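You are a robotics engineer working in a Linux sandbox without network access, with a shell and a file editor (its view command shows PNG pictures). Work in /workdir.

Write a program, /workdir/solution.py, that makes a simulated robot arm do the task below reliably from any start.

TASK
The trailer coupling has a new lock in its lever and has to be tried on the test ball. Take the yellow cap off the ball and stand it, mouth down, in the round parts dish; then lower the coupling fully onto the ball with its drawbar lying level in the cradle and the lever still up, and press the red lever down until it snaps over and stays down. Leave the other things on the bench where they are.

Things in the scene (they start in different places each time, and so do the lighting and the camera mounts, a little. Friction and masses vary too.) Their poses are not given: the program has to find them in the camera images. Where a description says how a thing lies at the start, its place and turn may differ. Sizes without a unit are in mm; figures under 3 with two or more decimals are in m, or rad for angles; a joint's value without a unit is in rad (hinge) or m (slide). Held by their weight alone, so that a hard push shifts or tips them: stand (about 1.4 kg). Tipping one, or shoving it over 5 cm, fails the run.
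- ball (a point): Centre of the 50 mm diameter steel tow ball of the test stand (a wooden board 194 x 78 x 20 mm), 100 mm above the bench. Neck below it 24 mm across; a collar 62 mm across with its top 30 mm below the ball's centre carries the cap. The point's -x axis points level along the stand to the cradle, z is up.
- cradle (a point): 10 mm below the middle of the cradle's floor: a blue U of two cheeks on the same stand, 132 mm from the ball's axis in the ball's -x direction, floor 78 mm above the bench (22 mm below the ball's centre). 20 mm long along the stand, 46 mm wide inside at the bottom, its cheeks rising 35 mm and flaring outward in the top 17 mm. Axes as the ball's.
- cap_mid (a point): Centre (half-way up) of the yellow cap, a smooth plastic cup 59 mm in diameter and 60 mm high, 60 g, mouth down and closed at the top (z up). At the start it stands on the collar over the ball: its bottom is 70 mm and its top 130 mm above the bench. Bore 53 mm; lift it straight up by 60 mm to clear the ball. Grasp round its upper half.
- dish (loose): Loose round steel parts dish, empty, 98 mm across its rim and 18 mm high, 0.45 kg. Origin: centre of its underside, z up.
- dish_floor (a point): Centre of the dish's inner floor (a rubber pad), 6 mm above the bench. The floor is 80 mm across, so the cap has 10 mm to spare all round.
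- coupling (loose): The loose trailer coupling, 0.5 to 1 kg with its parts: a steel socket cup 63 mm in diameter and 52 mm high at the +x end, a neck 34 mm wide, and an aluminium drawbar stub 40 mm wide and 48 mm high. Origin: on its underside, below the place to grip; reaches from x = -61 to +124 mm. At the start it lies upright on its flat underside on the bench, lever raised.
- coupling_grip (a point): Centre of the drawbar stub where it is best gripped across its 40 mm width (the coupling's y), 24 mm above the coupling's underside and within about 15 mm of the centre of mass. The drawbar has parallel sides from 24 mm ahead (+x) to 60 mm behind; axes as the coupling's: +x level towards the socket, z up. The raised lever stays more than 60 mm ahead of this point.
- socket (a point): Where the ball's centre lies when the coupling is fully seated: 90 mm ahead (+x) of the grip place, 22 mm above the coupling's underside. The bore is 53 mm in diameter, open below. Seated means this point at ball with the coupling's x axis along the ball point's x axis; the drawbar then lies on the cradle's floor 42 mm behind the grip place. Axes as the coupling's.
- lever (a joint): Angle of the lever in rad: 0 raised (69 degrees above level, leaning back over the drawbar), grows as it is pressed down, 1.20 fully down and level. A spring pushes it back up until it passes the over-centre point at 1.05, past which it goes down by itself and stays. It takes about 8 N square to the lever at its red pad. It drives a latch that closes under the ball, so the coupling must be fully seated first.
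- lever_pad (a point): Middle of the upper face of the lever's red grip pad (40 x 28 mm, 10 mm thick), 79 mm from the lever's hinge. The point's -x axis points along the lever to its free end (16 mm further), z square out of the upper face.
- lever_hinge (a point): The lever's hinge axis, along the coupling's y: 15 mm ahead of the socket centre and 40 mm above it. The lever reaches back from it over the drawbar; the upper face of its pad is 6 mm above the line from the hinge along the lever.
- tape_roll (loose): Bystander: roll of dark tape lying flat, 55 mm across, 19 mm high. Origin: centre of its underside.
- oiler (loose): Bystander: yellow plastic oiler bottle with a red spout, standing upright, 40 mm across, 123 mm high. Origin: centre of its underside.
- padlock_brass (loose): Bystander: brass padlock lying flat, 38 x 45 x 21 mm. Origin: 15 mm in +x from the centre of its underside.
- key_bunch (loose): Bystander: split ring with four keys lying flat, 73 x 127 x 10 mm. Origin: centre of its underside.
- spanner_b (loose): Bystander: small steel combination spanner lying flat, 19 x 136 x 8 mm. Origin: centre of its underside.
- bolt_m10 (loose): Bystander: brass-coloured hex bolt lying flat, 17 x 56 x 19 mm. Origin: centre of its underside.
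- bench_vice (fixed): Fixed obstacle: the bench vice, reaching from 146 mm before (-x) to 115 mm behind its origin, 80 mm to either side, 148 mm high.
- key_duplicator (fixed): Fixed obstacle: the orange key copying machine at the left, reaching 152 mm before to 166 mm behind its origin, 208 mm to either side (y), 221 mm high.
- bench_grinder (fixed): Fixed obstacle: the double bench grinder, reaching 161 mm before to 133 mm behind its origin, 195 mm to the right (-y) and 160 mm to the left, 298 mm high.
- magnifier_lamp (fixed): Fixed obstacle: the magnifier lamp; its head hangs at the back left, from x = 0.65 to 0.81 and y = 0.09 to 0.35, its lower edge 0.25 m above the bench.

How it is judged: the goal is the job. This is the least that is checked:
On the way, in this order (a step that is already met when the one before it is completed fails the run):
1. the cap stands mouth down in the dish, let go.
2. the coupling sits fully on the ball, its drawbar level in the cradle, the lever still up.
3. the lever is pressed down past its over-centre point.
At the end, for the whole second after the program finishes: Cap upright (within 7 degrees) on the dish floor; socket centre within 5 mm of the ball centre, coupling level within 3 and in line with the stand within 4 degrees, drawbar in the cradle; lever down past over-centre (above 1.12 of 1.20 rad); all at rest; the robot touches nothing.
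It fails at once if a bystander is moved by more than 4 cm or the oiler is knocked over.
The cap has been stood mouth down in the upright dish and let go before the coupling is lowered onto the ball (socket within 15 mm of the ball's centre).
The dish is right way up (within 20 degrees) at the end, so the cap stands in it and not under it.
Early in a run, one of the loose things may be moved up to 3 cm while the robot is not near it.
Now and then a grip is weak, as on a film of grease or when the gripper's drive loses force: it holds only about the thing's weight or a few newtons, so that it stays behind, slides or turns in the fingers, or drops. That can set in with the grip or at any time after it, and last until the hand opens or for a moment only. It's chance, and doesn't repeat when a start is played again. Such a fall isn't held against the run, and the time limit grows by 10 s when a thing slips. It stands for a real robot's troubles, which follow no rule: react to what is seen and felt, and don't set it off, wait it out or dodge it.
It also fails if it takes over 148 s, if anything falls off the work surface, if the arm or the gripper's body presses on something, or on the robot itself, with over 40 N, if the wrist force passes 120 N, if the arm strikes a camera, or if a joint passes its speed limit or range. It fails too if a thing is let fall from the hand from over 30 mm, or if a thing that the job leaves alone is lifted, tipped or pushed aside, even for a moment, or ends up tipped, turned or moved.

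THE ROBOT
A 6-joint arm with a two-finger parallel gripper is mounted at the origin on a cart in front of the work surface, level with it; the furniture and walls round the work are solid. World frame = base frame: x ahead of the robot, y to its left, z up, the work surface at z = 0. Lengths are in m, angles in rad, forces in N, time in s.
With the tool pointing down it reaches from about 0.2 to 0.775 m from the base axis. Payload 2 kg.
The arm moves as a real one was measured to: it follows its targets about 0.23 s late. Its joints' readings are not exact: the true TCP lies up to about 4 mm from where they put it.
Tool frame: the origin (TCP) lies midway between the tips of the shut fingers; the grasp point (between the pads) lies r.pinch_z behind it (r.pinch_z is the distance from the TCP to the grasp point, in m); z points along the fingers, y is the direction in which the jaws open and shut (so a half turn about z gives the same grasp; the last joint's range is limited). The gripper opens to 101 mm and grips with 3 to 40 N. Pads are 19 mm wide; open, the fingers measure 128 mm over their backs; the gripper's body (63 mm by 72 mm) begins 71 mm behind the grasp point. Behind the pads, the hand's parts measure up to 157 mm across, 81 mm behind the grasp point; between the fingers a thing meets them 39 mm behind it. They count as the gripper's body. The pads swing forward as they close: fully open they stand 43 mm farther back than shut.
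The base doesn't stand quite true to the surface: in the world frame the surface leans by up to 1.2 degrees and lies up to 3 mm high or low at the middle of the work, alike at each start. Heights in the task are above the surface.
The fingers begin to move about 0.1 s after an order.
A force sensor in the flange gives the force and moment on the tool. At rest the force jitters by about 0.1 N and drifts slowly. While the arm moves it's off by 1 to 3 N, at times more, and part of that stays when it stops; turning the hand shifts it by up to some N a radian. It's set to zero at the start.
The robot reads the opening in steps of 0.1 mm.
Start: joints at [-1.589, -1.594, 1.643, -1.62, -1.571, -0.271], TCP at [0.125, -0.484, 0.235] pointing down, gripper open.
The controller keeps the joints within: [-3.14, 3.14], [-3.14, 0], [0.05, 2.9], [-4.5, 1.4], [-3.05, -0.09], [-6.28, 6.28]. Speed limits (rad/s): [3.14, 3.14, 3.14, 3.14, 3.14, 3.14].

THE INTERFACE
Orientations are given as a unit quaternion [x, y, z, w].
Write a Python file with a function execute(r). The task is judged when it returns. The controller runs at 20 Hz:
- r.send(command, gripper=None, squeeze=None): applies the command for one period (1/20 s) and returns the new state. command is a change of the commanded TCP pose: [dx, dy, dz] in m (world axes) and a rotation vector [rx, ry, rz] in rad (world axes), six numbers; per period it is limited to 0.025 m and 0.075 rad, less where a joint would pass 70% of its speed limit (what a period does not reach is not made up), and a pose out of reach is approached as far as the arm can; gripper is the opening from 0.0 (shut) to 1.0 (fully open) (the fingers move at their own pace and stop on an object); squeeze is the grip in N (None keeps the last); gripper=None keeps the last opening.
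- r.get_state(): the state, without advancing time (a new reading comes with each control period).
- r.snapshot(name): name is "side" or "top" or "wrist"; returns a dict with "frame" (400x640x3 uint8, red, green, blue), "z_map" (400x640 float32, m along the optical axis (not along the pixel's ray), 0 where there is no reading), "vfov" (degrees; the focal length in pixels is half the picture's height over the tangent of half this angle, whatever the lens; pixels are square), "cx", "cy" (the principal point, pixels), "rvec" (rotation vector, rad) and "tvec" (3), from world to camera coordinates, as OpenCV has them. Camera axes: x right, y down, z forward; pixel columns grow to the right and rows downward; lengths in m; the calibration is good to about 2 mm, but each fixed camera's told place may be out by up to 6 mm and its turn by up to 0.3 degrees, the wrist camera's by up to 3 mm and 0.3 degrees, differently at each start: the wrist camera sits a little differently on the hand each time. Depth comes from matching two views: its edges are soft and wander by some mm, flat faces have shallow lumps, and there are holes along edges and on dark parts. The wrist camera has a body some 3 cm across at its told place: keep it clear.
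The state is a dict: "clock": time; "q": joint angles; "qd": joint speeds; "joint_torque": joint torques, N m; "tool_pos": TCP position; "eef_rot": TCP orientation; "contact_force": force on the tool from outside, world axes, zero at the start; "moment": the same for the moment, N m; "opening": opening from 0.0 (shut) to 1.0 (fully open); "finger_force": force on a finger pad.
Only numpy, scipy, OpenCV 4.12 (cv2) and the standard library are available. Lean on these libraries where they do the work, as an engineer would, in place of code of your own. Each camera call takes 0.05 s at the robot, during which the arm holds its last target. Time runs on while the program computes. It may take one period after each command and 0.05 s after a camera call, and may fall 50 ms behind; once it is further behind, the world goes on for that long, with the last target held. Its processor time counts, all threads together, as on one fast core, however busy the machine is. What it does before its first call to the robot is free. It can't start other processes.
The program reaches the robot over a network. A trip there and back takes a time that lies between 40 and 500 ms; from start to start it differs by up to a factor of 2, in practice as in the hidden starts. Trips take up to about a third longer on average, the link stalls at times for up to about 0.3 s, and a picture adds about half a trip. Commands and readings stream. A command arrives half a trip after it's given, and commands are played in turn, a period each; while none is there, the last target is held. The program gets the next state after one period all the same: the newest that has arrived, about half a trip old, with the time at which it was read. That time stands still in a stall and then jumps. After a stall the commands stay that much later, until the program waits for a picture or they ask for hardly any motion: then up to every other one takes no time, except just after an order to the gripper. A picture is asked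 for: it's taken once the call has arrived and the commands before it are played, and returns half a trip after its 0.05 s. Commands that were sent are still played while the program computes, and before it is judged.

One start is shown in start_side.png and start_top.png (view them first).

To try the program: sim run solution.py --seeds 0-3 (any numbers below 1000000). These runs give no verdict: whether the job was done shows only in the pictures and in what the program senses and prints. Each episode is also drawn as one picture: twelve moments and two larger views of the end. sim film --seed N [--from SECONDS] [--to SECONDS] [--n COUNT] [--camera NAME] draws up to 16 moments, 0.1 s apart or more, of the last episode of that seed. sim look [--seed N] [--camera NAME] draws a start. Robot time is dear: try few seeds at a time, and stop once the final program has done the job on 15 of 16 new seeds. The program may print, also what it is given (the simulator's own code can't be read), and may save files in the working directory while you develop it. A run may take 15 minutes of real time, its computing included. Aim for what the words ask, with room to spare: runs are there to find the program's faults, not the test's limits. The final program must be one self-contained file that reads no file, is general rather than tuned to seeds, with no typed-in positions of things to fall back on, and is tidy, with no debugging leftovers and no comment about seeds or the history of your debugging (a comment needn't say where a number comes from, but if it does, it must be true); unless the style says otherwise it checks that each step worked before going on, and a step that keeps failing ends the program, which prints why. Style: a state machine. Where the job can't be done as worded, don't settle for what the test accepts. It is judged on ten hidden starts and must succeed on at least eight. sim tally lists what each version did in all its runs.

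View /workdir/start_side.png

View /workdir/start_top.png

```bash
cd /workdir; ls -la; sim --help; nproc; python3 -c "import scipy,numpy,cv2;print(scipy.__version__,numpy.__version__,cv2.__version__)"; python3 -c "import matplotlib"
```

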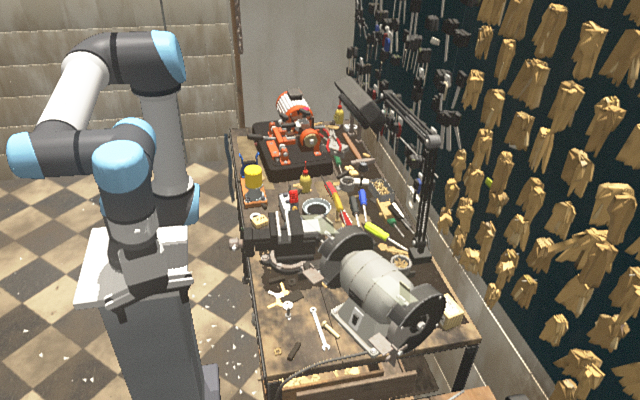

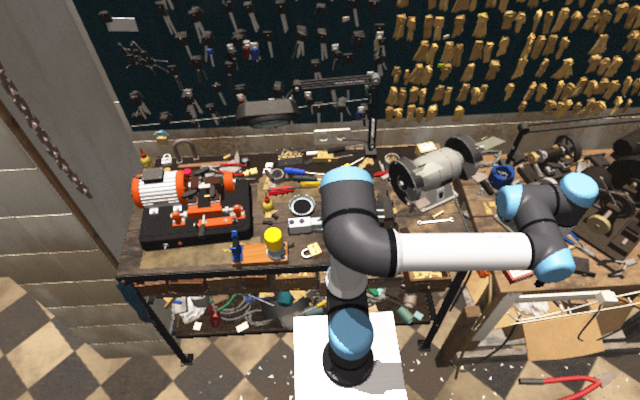

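```text
total 944
drwxr-xr-x  3 agent agent   4096 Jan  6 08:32 .
drwxr-xr-x 23 root  root    4096 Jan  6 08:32 ..
drwxr-xr-x  2 agent agent   4096 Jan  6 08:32 pics
-rw-r--r--  1 agent agent 489419 Jan  1  1970 start_side.png
-rw-r--r--  1 agent agent 461542 Jan  1  1970 start_top.png
usage: sim [-h] {run,look,film,tally} ...

positional arguments:
  {run,look,film,tally}

options:
  -h, --help            show this help message and exit
4
1.16.1 2.3.5 4.12.0
Traceback (most recent call last):
  File "<string>", line 1, in <module>
    import matplotlib
ModuleNotFoundError: No module named 'matplotlib'
```

```bash
cd /workdir; sim run --help; sim look --help; sim film --help; sim tally; ls pics; for s in 1 2 3; do sim look --seed $s --camera top; done
```

```text
usage: sim run [-h] [--seeds SEEDS] [--film] program

positional arguments:
  program

options:
  -h, --help     show this help message and exit
  --seeds SEEDS
  --film
usage: sim look [-h] [--seed SEED] [--camera CAMERA]

options:
  -h, --help       show this help message and exit
  --seed SEED
  --camera CAMERA
usage: sim film [-h] [--seed SEED] [--from START] [--to STOP] [--n N]
                [--camera CAMERA]

options:
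  -h, --help       show this help message and exit
  --seed SEED
  --from START
  --to STOP
  --n N
  --camera CAMERA
no runs yet
picture: /workdir/pics/look_1.png
picture: /workdir/pics/look_2.png
picture: /workdir/pics/look_3.png
```

```bash
cd /workdir; for s in 4 5 6; do sim look --seed $s --camera top; done; python3 -c "
import cv2,numpy as np
ims=[cv2.imread(f'pics/look_{s}.png') for s in range(1,7)]
print(ims[0].shape)
ims=[cv2.resize(i[140:290,190:420],None,fx=3,fy=3,interpolation=cv2.INTER_CUBIC) for i in ims]
cv2.imwrite('m.png',np.vstack([np.hstack(ims[i:i+2]) for i in (0,2,4)]))"
```

View /workdir/m.png

```text
picture: /workdir/pics/look_4.png
picture: /workdir/pics/look_5.png
picture: /workdir/pics/look_6.png
(400, 640, 3)
```

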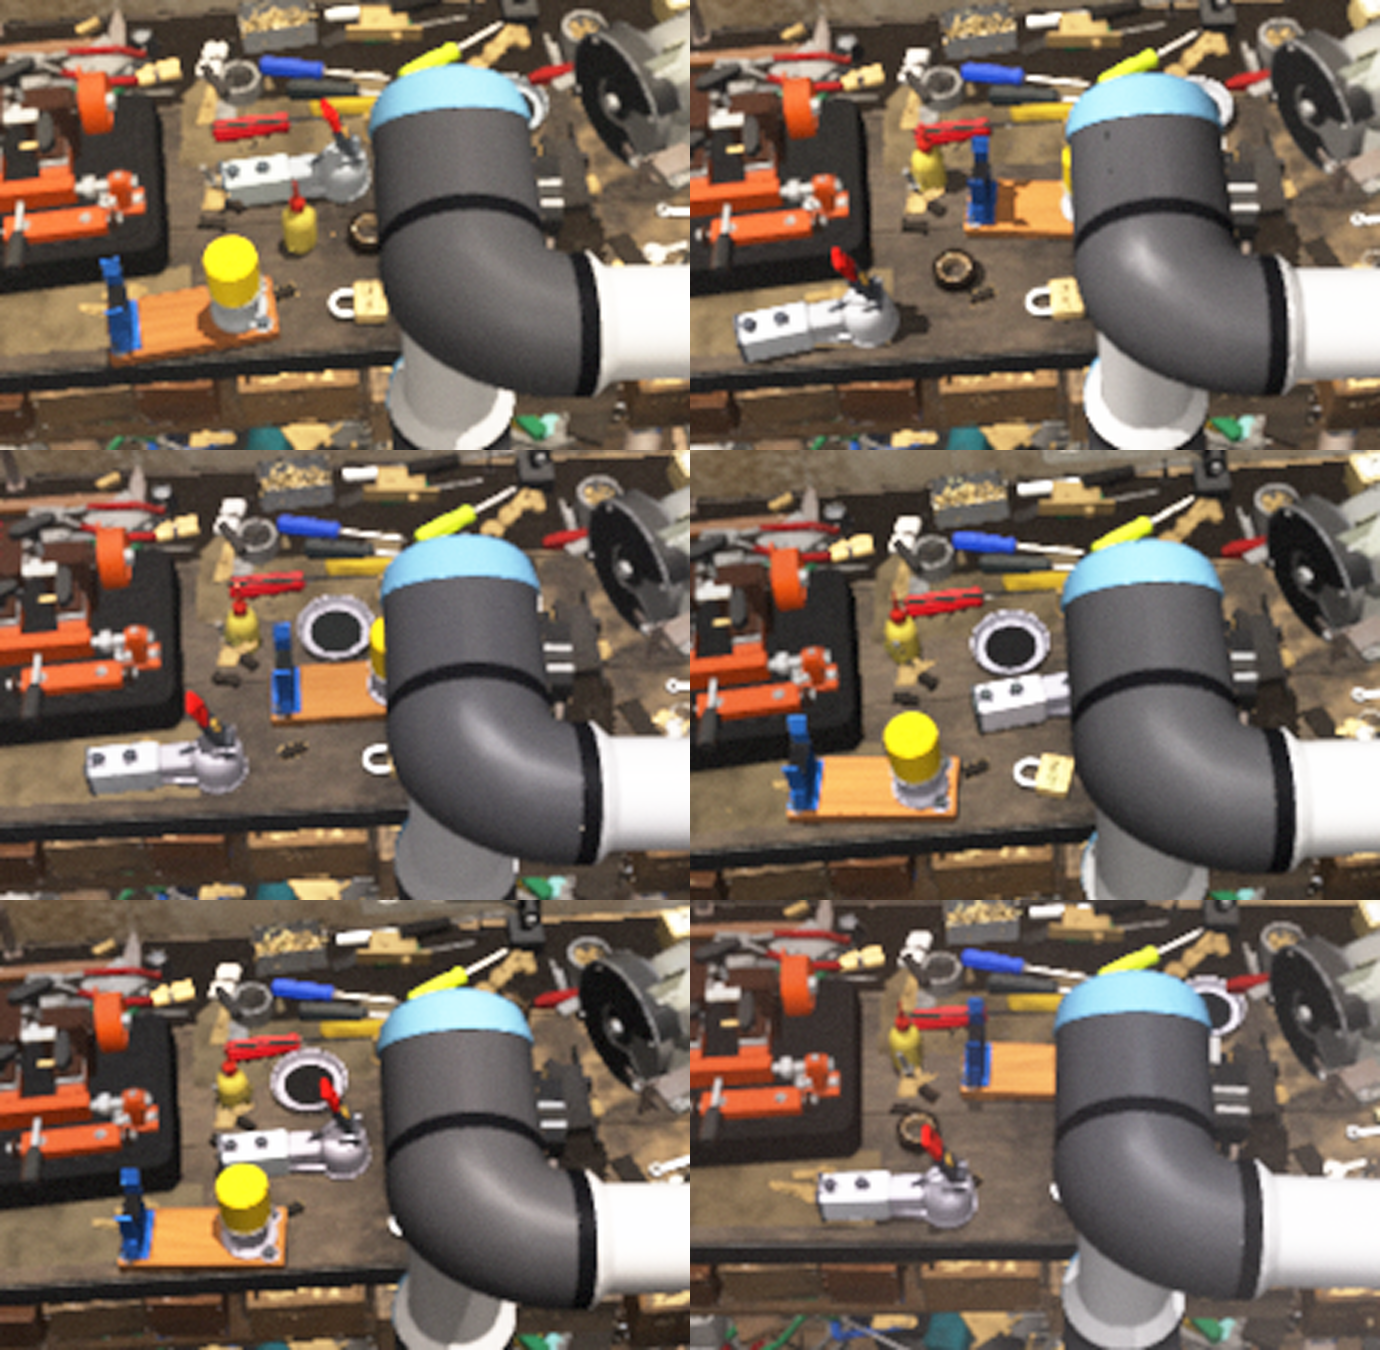

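```bash
cd /workdir; mkdir -p d; cat > e0.py <<'E'
import numpy as np, pickle, cv2
def execute(r):
    s=r.get_state(); print(s, r.pinch_z, [a for a in dir(r) if not a.startswith('_')])
    out={}
    for n in ('side','top','wrist'):
        out[n]=r.snapshot(n); c=out[n]
        R=cv2.Rodrigues(np.array(c['rvec'],float))[0]
        print(n,c['vfov'],c['cx'],c['cy'],-R.T@np.array(c['tvec']),R, r.get_state()['clock'])
    out['s']=s
    pickle.dump(out,open('d/e0.pkl','wb'))
E
sim run e0.py --seeds 1; ls d
```

```text
seed 1: ran (3.54 s)
  peaks (forces smoothed over 0.04 s; joint_speed as a share of its limit): {'wrist_N': 0.02, 'joint_speed': 0.0}
  printed:
    {'clock': 0.0, 'q': array([-1.589304, -1.5939  ,  1.6434  , -1.6203  , -1.5708  , -0.271296]), 'qd': array([-4.07541514e-05,  4.90743942e-04, -1.91461104e-03,  1.04126530e-04,
            2.00390310e-03,  1.65492548e-03]), 'joint_torque': array([ -0.0353768 , -21.37381657, -22.46025328,  -2.42894946,
             0.03118362,   0.04451597]), 'tool_pos': array([ 0.12506114, -0.48410025,  0.23499387]), 'eef_rot': array([ 7.90602504e-01, -6.12329716e-01, -3.75044867e-07,  2.57012825e-06]), 'contact_force': array([0., 0., 0.]), 'moment': array([0.00975127, 0.00650047, 0.00367439]), 'finger_force': 0.0, 'opening': 1.0003174603174603} 0.015 ['Unreachable', 'get_state', 'pinch_z', 'send', 'snapshot']
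    side 45.99939389025785 314.6099884074927 193.84677281576558 [ 0.29473397 -1.09747335  0.99649609] [[ 0.97420753 -0.22565144 -0.00105725]
     [-0.14039157 -0.60243276 -0.78572577]
     [ 0.17666323  0.76560839 -0.61857409]] 0.4917
    top 48.2157824747469 316.0293146953173 188.07333007002052 [-0.44049341  0.10052326  1.35423998] [[-0.07183352 -0.99735263 -0.0112996 ]
     [-0.7856375   0.06355729 -0.61541383]
     [ 0.61450277 -0.03532995 -0.78812317]] 1.2
    wrist 63.10424103137727 314.28225789580574 200.19581239504504 [ 0.12565818 -0.58094911  0.40804881] [[-9.68144098e-01 -2.50392948e-01 -6.14413266e-04]
     [-2.28804139e-01  8.83668898e-01  4.08384554e-01]
     [-1.01713675e-01  3.95515676e-01 -9.12809771e-01]] 2.0083
1 run
e0.pkl
```

```bash
cd /workdir; cat > e1.py <<'E'
import numpy as np, pickle, cv2, time
from scipy.spatial.transform import Rotation as Rot
def down(yaw): return Rot.from_euler('z',yaw)*Rot.from_euler('x',np.pi)
def execute(r):
    s=r.get_state()
    cur=[np.array(s['tool_pos']),np.radians(-75.5)]
    def go(p,yaw,v=0.3,w=1.0,polar=False):
        p=np.array(p,float);p0,y0=cur
        T=max(np.linalg.norm(p-p0)/v,abs(yaw-y0)/w,0.3)*1.5
        n=int(T*20)+1
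        lp,ly=p0,y0
        for i in range(1,n+1):
            u=i/n;u=u*u*(3-2*u)
            q=p0+(p-p0)*u
            if polar:
                a0,a1=np.arctan2(p0[1],p0[0]),np.arctan2(p[1],p[0]);r0,r1=np.hypot(*p0[:2]),np.hypot(*p[:2])
                a=a0+(a1-a0)*u;rr=r0+(r1-r0)*u;q[:2]=rr*np.cos(a),rr*np.sin(a)
            y=y0+(yaw-y0)*u
            r.send(list(q-lp)+[0,0,y-ly]);lp,ly=q,y
        cur[0],cur[1]=p,yaw
        for i in range(16): s=r.send([0]*6)
        print(round(s['clock'],2),s['tool_pos']-p,s['q'].round(2),s['contact_force'].round(2))
    out=[]
    def snap(n='wrist'):
        c=r.snapshot(n);c['s']=r.get_state();c['n']=n;out.append(c)
    snap('top');snap('side')
    go([0.11,-0.43,0.36],np.radians(-75.5))
    go([0.42,0.0,0.36],np.radians(-90),polar=True);snap()
    go([0.45,0.12,0.36],np.radians(-90));snap();snap('top');snap('side')
    go([0.42,0.25,0.27],np.radians(-90));snap()
    go([0.48,0.12,0.22],np.radians(-90));snap()
    go([0.45,0.12,0.36],np.radians(0));snap()
    go([0.45,0.12,0.36],np.radians(90));snap()
    k=int(abs(out[0]['tvec'][0])*1e6)
    pickle.dump(out,open(f'd/e1_{k}.pkl','wb'));print(k)
E
sim run e1.py --seeds 1-3; ls d pics
```

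```text
seed 1: ran (24.92 s)
  peaks (forces smoothed over 0.04 s; joint_speed as a share of its limit): {'wrist_N': 0.96, 'joint_speed': 0.3}
  printed:
    2.71 [ 0.00044511 -0.00208222 -0.00381886] [-1.63 -1.69  1.42 -1.3  -1.57 -0.31] [ 0.17 -0.51  0.39]
    6.24 [ 6.79938011e-05 -1.72896528e-03  1.37290733e-05] [-0.33 -1.75  1.46 -1.28 -1.57  1.24] [-0.91 -0.16  0.28]
    8.47 [-5.36160427e-04 -2.70966907e-03  7.96470741e-06] [-0.04 -1.65  1.37 -1.29 -1.57  1.53] [-0.57 -0.39 -0.35]
    12.3 [ 0.00097048 -0.00348146  0.00242506] [ 0.25 -1.62  1.58 -1.52 -1.57  1.82] [-0.28 -0.08  0.64]
    14.77 [-0.00113676  0.00277032  0.00099701] [-0.02 -1.61  1.69 -1.66 -1.57  1.55] [-0.34 -0.05 -0.2 ]
    18.71 [ 8.21134470e-05  8.33059066e-07 -3.08838914e-04] [-0.03 -1.64  1.37 -1.3  -1.57 -0.03] [ 1.42  3.65 -0.33]
    22.66 [ 3.76086832e-06 -2.07376528e-06  1.42884184e-06] [-0.03 -1.64  1.37 -1.3  -1.57 -1.6 ] [-3.17  6.07  0.12]
    83917
seed 2: ran (24.05 s)
  peaks (forces smoothed over 0.04 s; joint_speed as a share of its limit): {'wrist_N': 0.95, 'joint_speed': 0.31}
  printed:
    2.6 [ 0.00020404 -0.00097558 -0.00175221] [-1.63 -1.7   1.42 -1.29 -1.57 -0.31] [ 0.14 -0.3  -0.02]
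    6.09 [ 3.02166518e-05 -7.96978409e-04  1.08059426e-05] [-0.33 -1.75  1.46 -1.28 -1.57  1.24] [-0.51 -0.35 -0.04]
    8.27 [-3.82973390e-04 -1.90179210e-03 -7.33096023e-06] [-0.04 -1.65  1.37 -1.3  -1.57  1.54] [-0.59 -0.29 -0.21]
    11.86 [ 0.00049411 -0.00185047  0.00126675] [ 0.26 -1.62  1.58 -1.53 -1.57  1.83] [ 0.19 -0.81  0.28]
    14.12 [-0.00056298  0.00134883  0.00048366] [-0.03 -1.6   1.69 -1.66 -1.57  1.54] [-0.01 -0.36 -0.28]
    17.99 [ 9.50698830e-05  4.28220158e-07 -3.76304088e-04] [-0.03 -1.64  1.37 -1.3  -1.57 -0.03] [-0.52  1.26 -0.07]
    21.85 [-3.91880477e-06  2.17020591e-06 -4.67203514e-06] [-0.03 -1.64  1.37 -1.3  -1.57 -1.59] [-1.75  0.64 -0.25]
    85581
seed 3: ran (25.39 s)
  peaks (forces smoothed over 0.04 s; joint_speed as a share of its limit): {'wrist_N': 0.96, 'joint_speed': 0.31}
  printed:
    2.82 [ 0.00044496 -0.00208496 -0.00381313] [-1.63 -1.69  1.42 -1.3  -1.57 -0.31] [ 0.01 -0.24 -0.1 ]
    6.32 [ 8.19493299e-05 -2.13259064e-03  2.24917091e-05] [-0.33 -1.75  1.46 -1.28 -1.57  1.24] [-0.07 -0.33 -0.4 ]
    8.57 [-1.07090203e-03 -5.38572620e-03  8.47015533e-06] [-0.04 -1.65  1.37 -1.29 -1.57  1.53] [ 0.86 -0.31 -0.38]
    12.65 [ 0.00111108 -0.00397994  0.00278158] [ 0.25 -1.62  1.58 -1.52 -1.57  1.82] [ 0.16 -0.81 -0.32]
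    15.05 [-0.00122497  0.00297228  0.00106266] [-0.02 -1.61  1.69 -1.66 -1.57  1.55] [-0.64 -1.26 -0.6 ]
    18.99 [ 3.11795412e-04  4.37390846e-06 -1.23675181e-03] [-0.03 -1.64  1.37 -1.3  -1.57 -0.02] [-1.01  0.1  -0.61]
    23.06 [ 3.76086832e-06 -2.07376528e-06  1.42884184e-06] [-0.03 -1.64  1.37 -1.3  -1.57 -1.59] [-1.09 -1.09 -0.76]
    74151
seed 1 drawn, picture: /workdir/pics/film_4_1.png
seed 2 drawn, picture: /workdir/pics/film_4_2.png
seed 3 drawn, picture: /workdir/pics/film_4_3.png
3 run
d:
e0.pkl
e1_74151.pkl
e1_83917.pkl
e1_85581.pkl

pics:
film_4_1.png
film_4_2.png
film_4_3.png
look_1.png
look_2.png
look_3.png
look_4.png
look_5.png
look_6.png
```

```bash
cd /workdir; cat > show.py <<'E'
import pickle,sys,cv2,numpy as np
o=pickle.load(open(sys.argv[1],'rb'))
w=[c for c in o if c['n']=='wrist']
if len(sys.argv)>2: w=[w[int(i)] for i in sys.argv[2].split(',')]
rows=[]
for c in w:
    z=c['z_map'];d=cv2.applyColorMap(np.clip((z-0.1)/0.6*255,0,255).astype(np.uint8),cv2.COLORMAP_TURBO);d[z==0]=0
    rows.append(np.hstack([c['frame'][...,::-1],d]))
cv2.imwrite('m.png',np.vstack(rows))
E
python3 show.py d/e1_83917.pkl 1,2,3,5
```

View /workdir/m.png

View /workdir/pics/film_4_1.png

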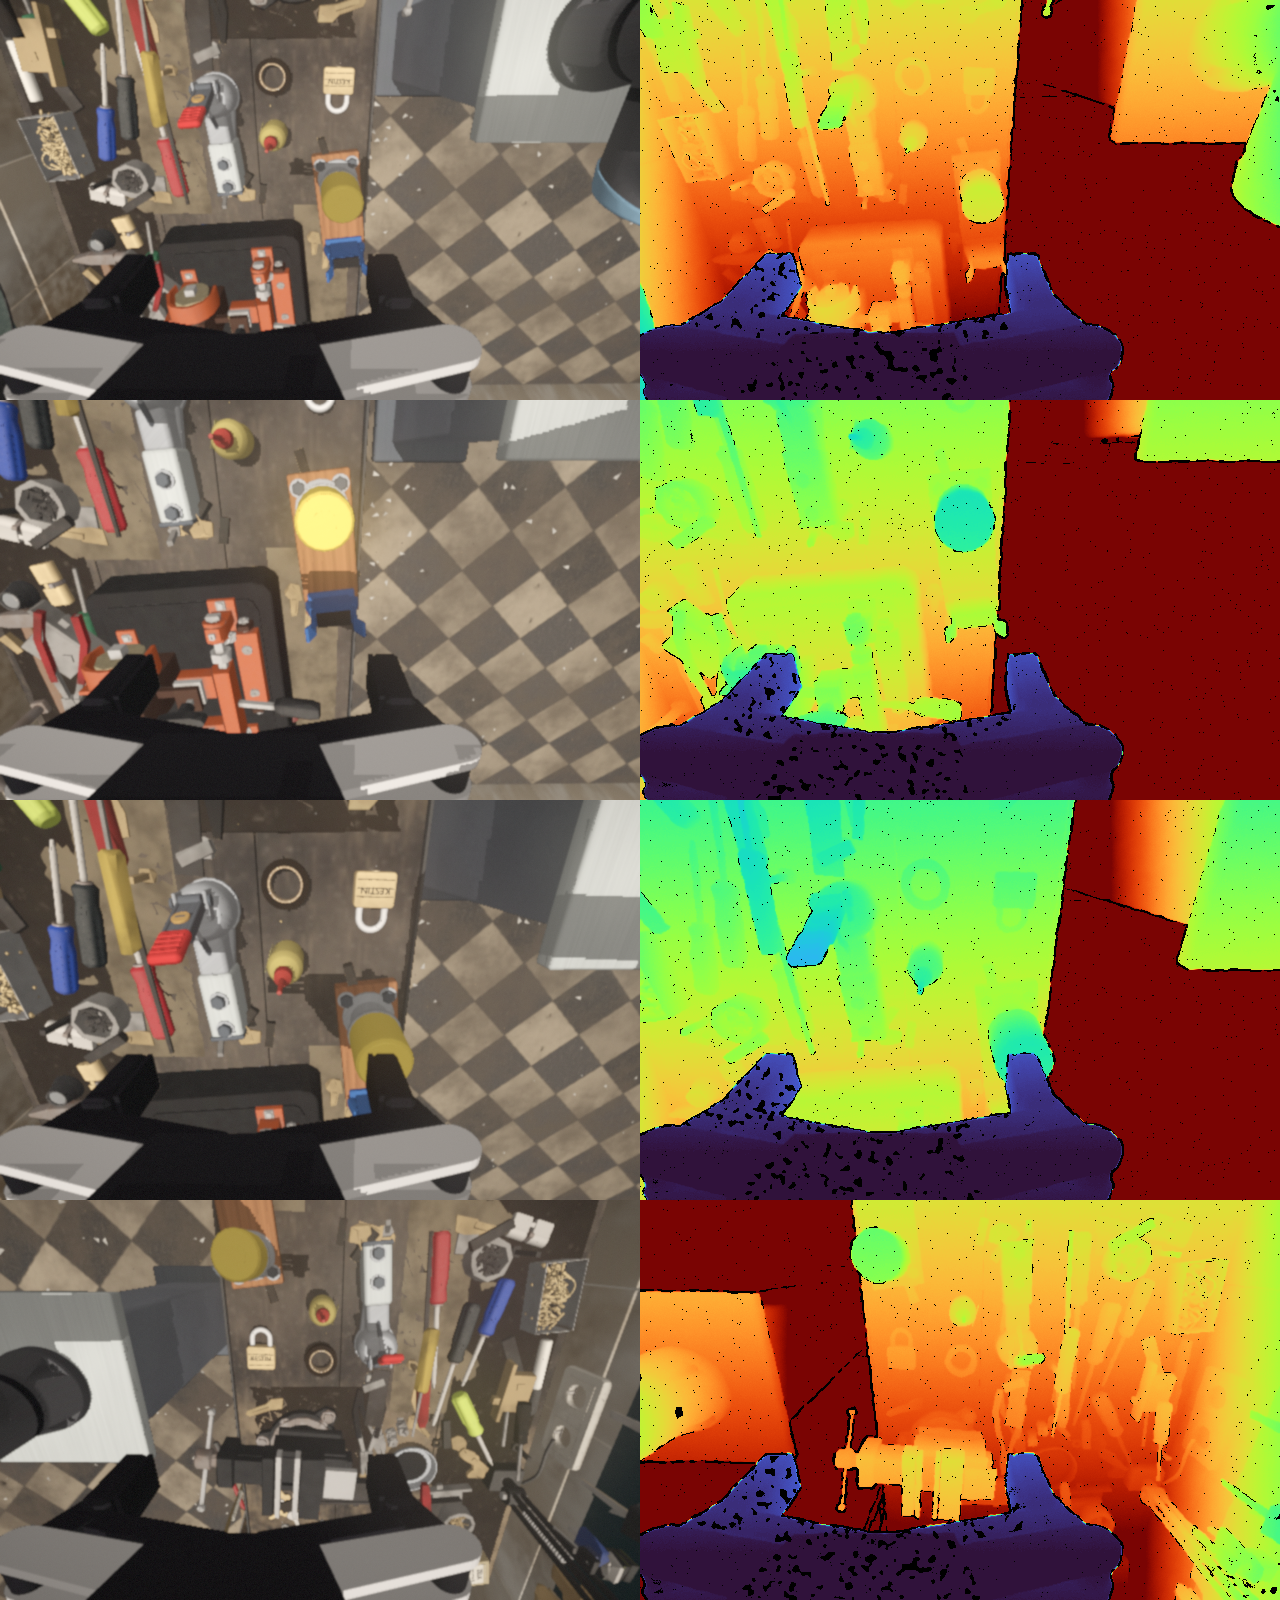

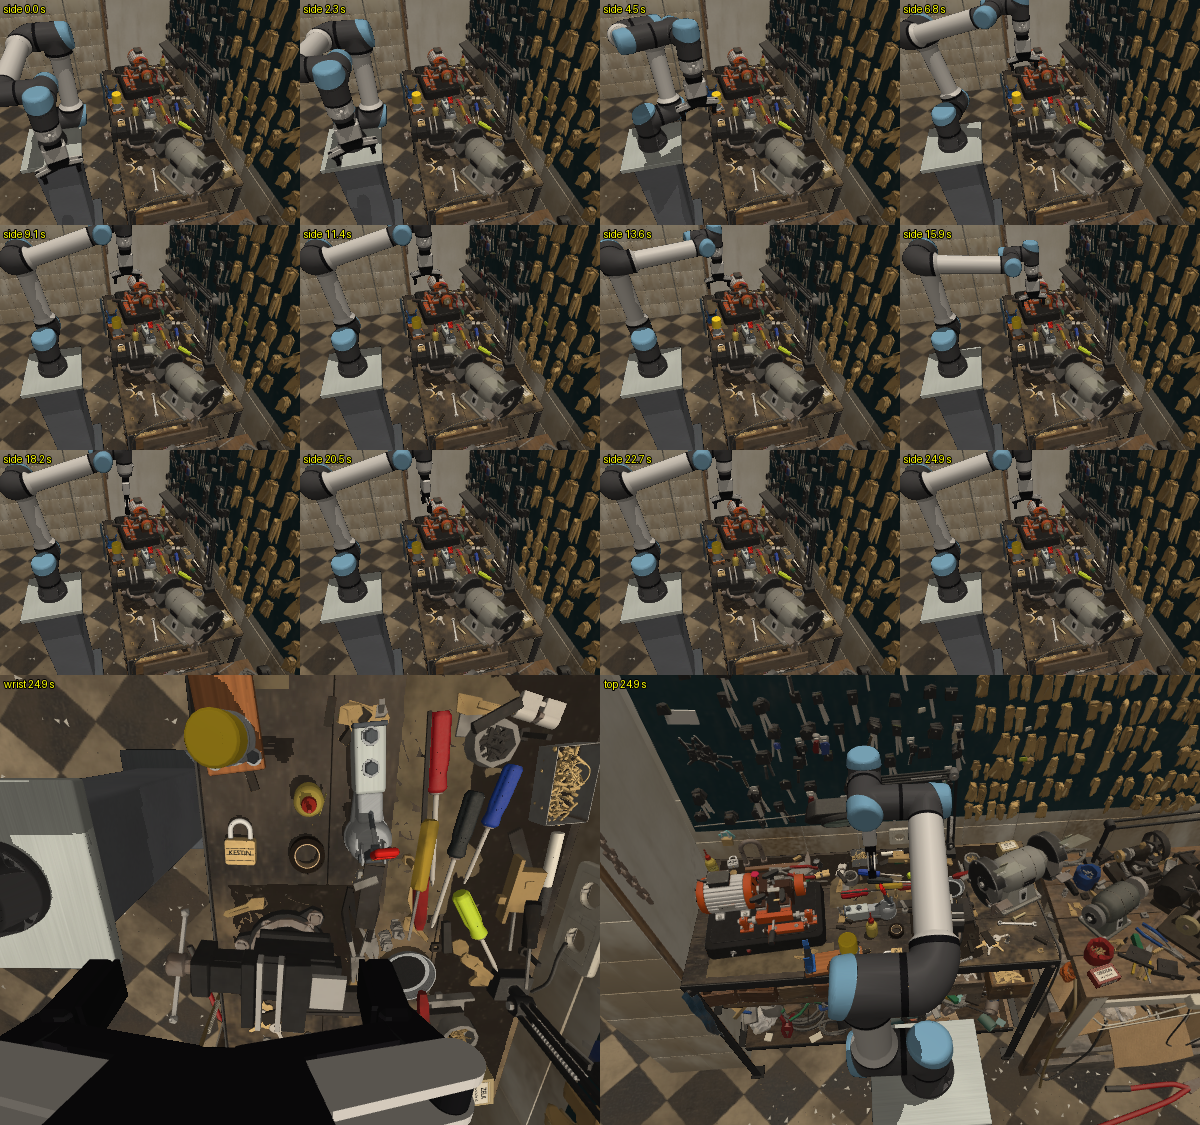

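```bash
cd /workdir; cat > ortho.py <<'E'
import pickle,sys,cv2,numpy as np
def cloud(c):
    z=c['z_map'];f=200/np.tan(np.radians(c['vfov'])/2)
    v,u=np.mgrid[:400,:640]
    P=np.dstack([(u-c['cx'])/f*z,(v-c['cy'])/f*z,z])
    R=cv2.Rodrigues(np.array(c['rvec'],float))[0]
    return (P-np.array(c['tvec']))@R, z>0
def ortho(cs,res=0.0015):
    H=np.full((int(0.6/res),int(0.95/res)),-1.);C=np.zeros(H.shape+(3,),np.uint8)
    for c in cs:
        P,ok=cloud(c);ok&=c['z_map']>0.2
        P=P[ok];col=c['frame'][ok][:,::-1]
        i=((0.85-P[:,0])/res).astype(int);j=((0.55-P[:,1])/res).astype(int)
        k=(i>=0)&(i<H.shape[0])&(j>=0)&(j<H.shape[1])&(P[:,2]<0.3)&(P[:,2]>-0.03)
        i,j,z,col=i[k],j[k],P[k,2],col[k];o=np.argsort(z);i,j,z,col=i[o],j[o],z[o],col[o]
        k=z>H[i,j];H[i[k],j[k]]=z[k];C[i[k],j[k]]=col[k]
    D=cv2.applyColorMap(np.clip((H+0.01)/0.2*255,0,255).astype(np.uint8),cv2.COLORMAP_TURBO);D[H<-.5]=0
    for im in (C,D):
        for x in np.arange(.3,.85,.1):
            i=int((.85-x)/res);cv2.line(im,(0,i),(2000,i),(255,255,255),1);cv2.putText(im,f'{x:.1f}',(0,i-2),0,.4,(255,255,255))
        for y in np.arange(-.3,.55,.1):
            j=int((.55-y)/res);cv2.line(im,(j,0),(j,2000),(255,255,255),1);cv2.putText(im,f'{y:.1f}',(j+2,395),0,.4,(255,255,255))
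    return np.hstack([C,D])
if __name__=='__main__':
    cv2.imwrite('m.png',np.vstack([ortho([c for c in pickle.load(open(f,'rb')) if c['n']=='wrist']) for f in sys.argv[1:]]))
E
python3 ortho.py d/e1_*.pkl
```

View /workdir/m.png

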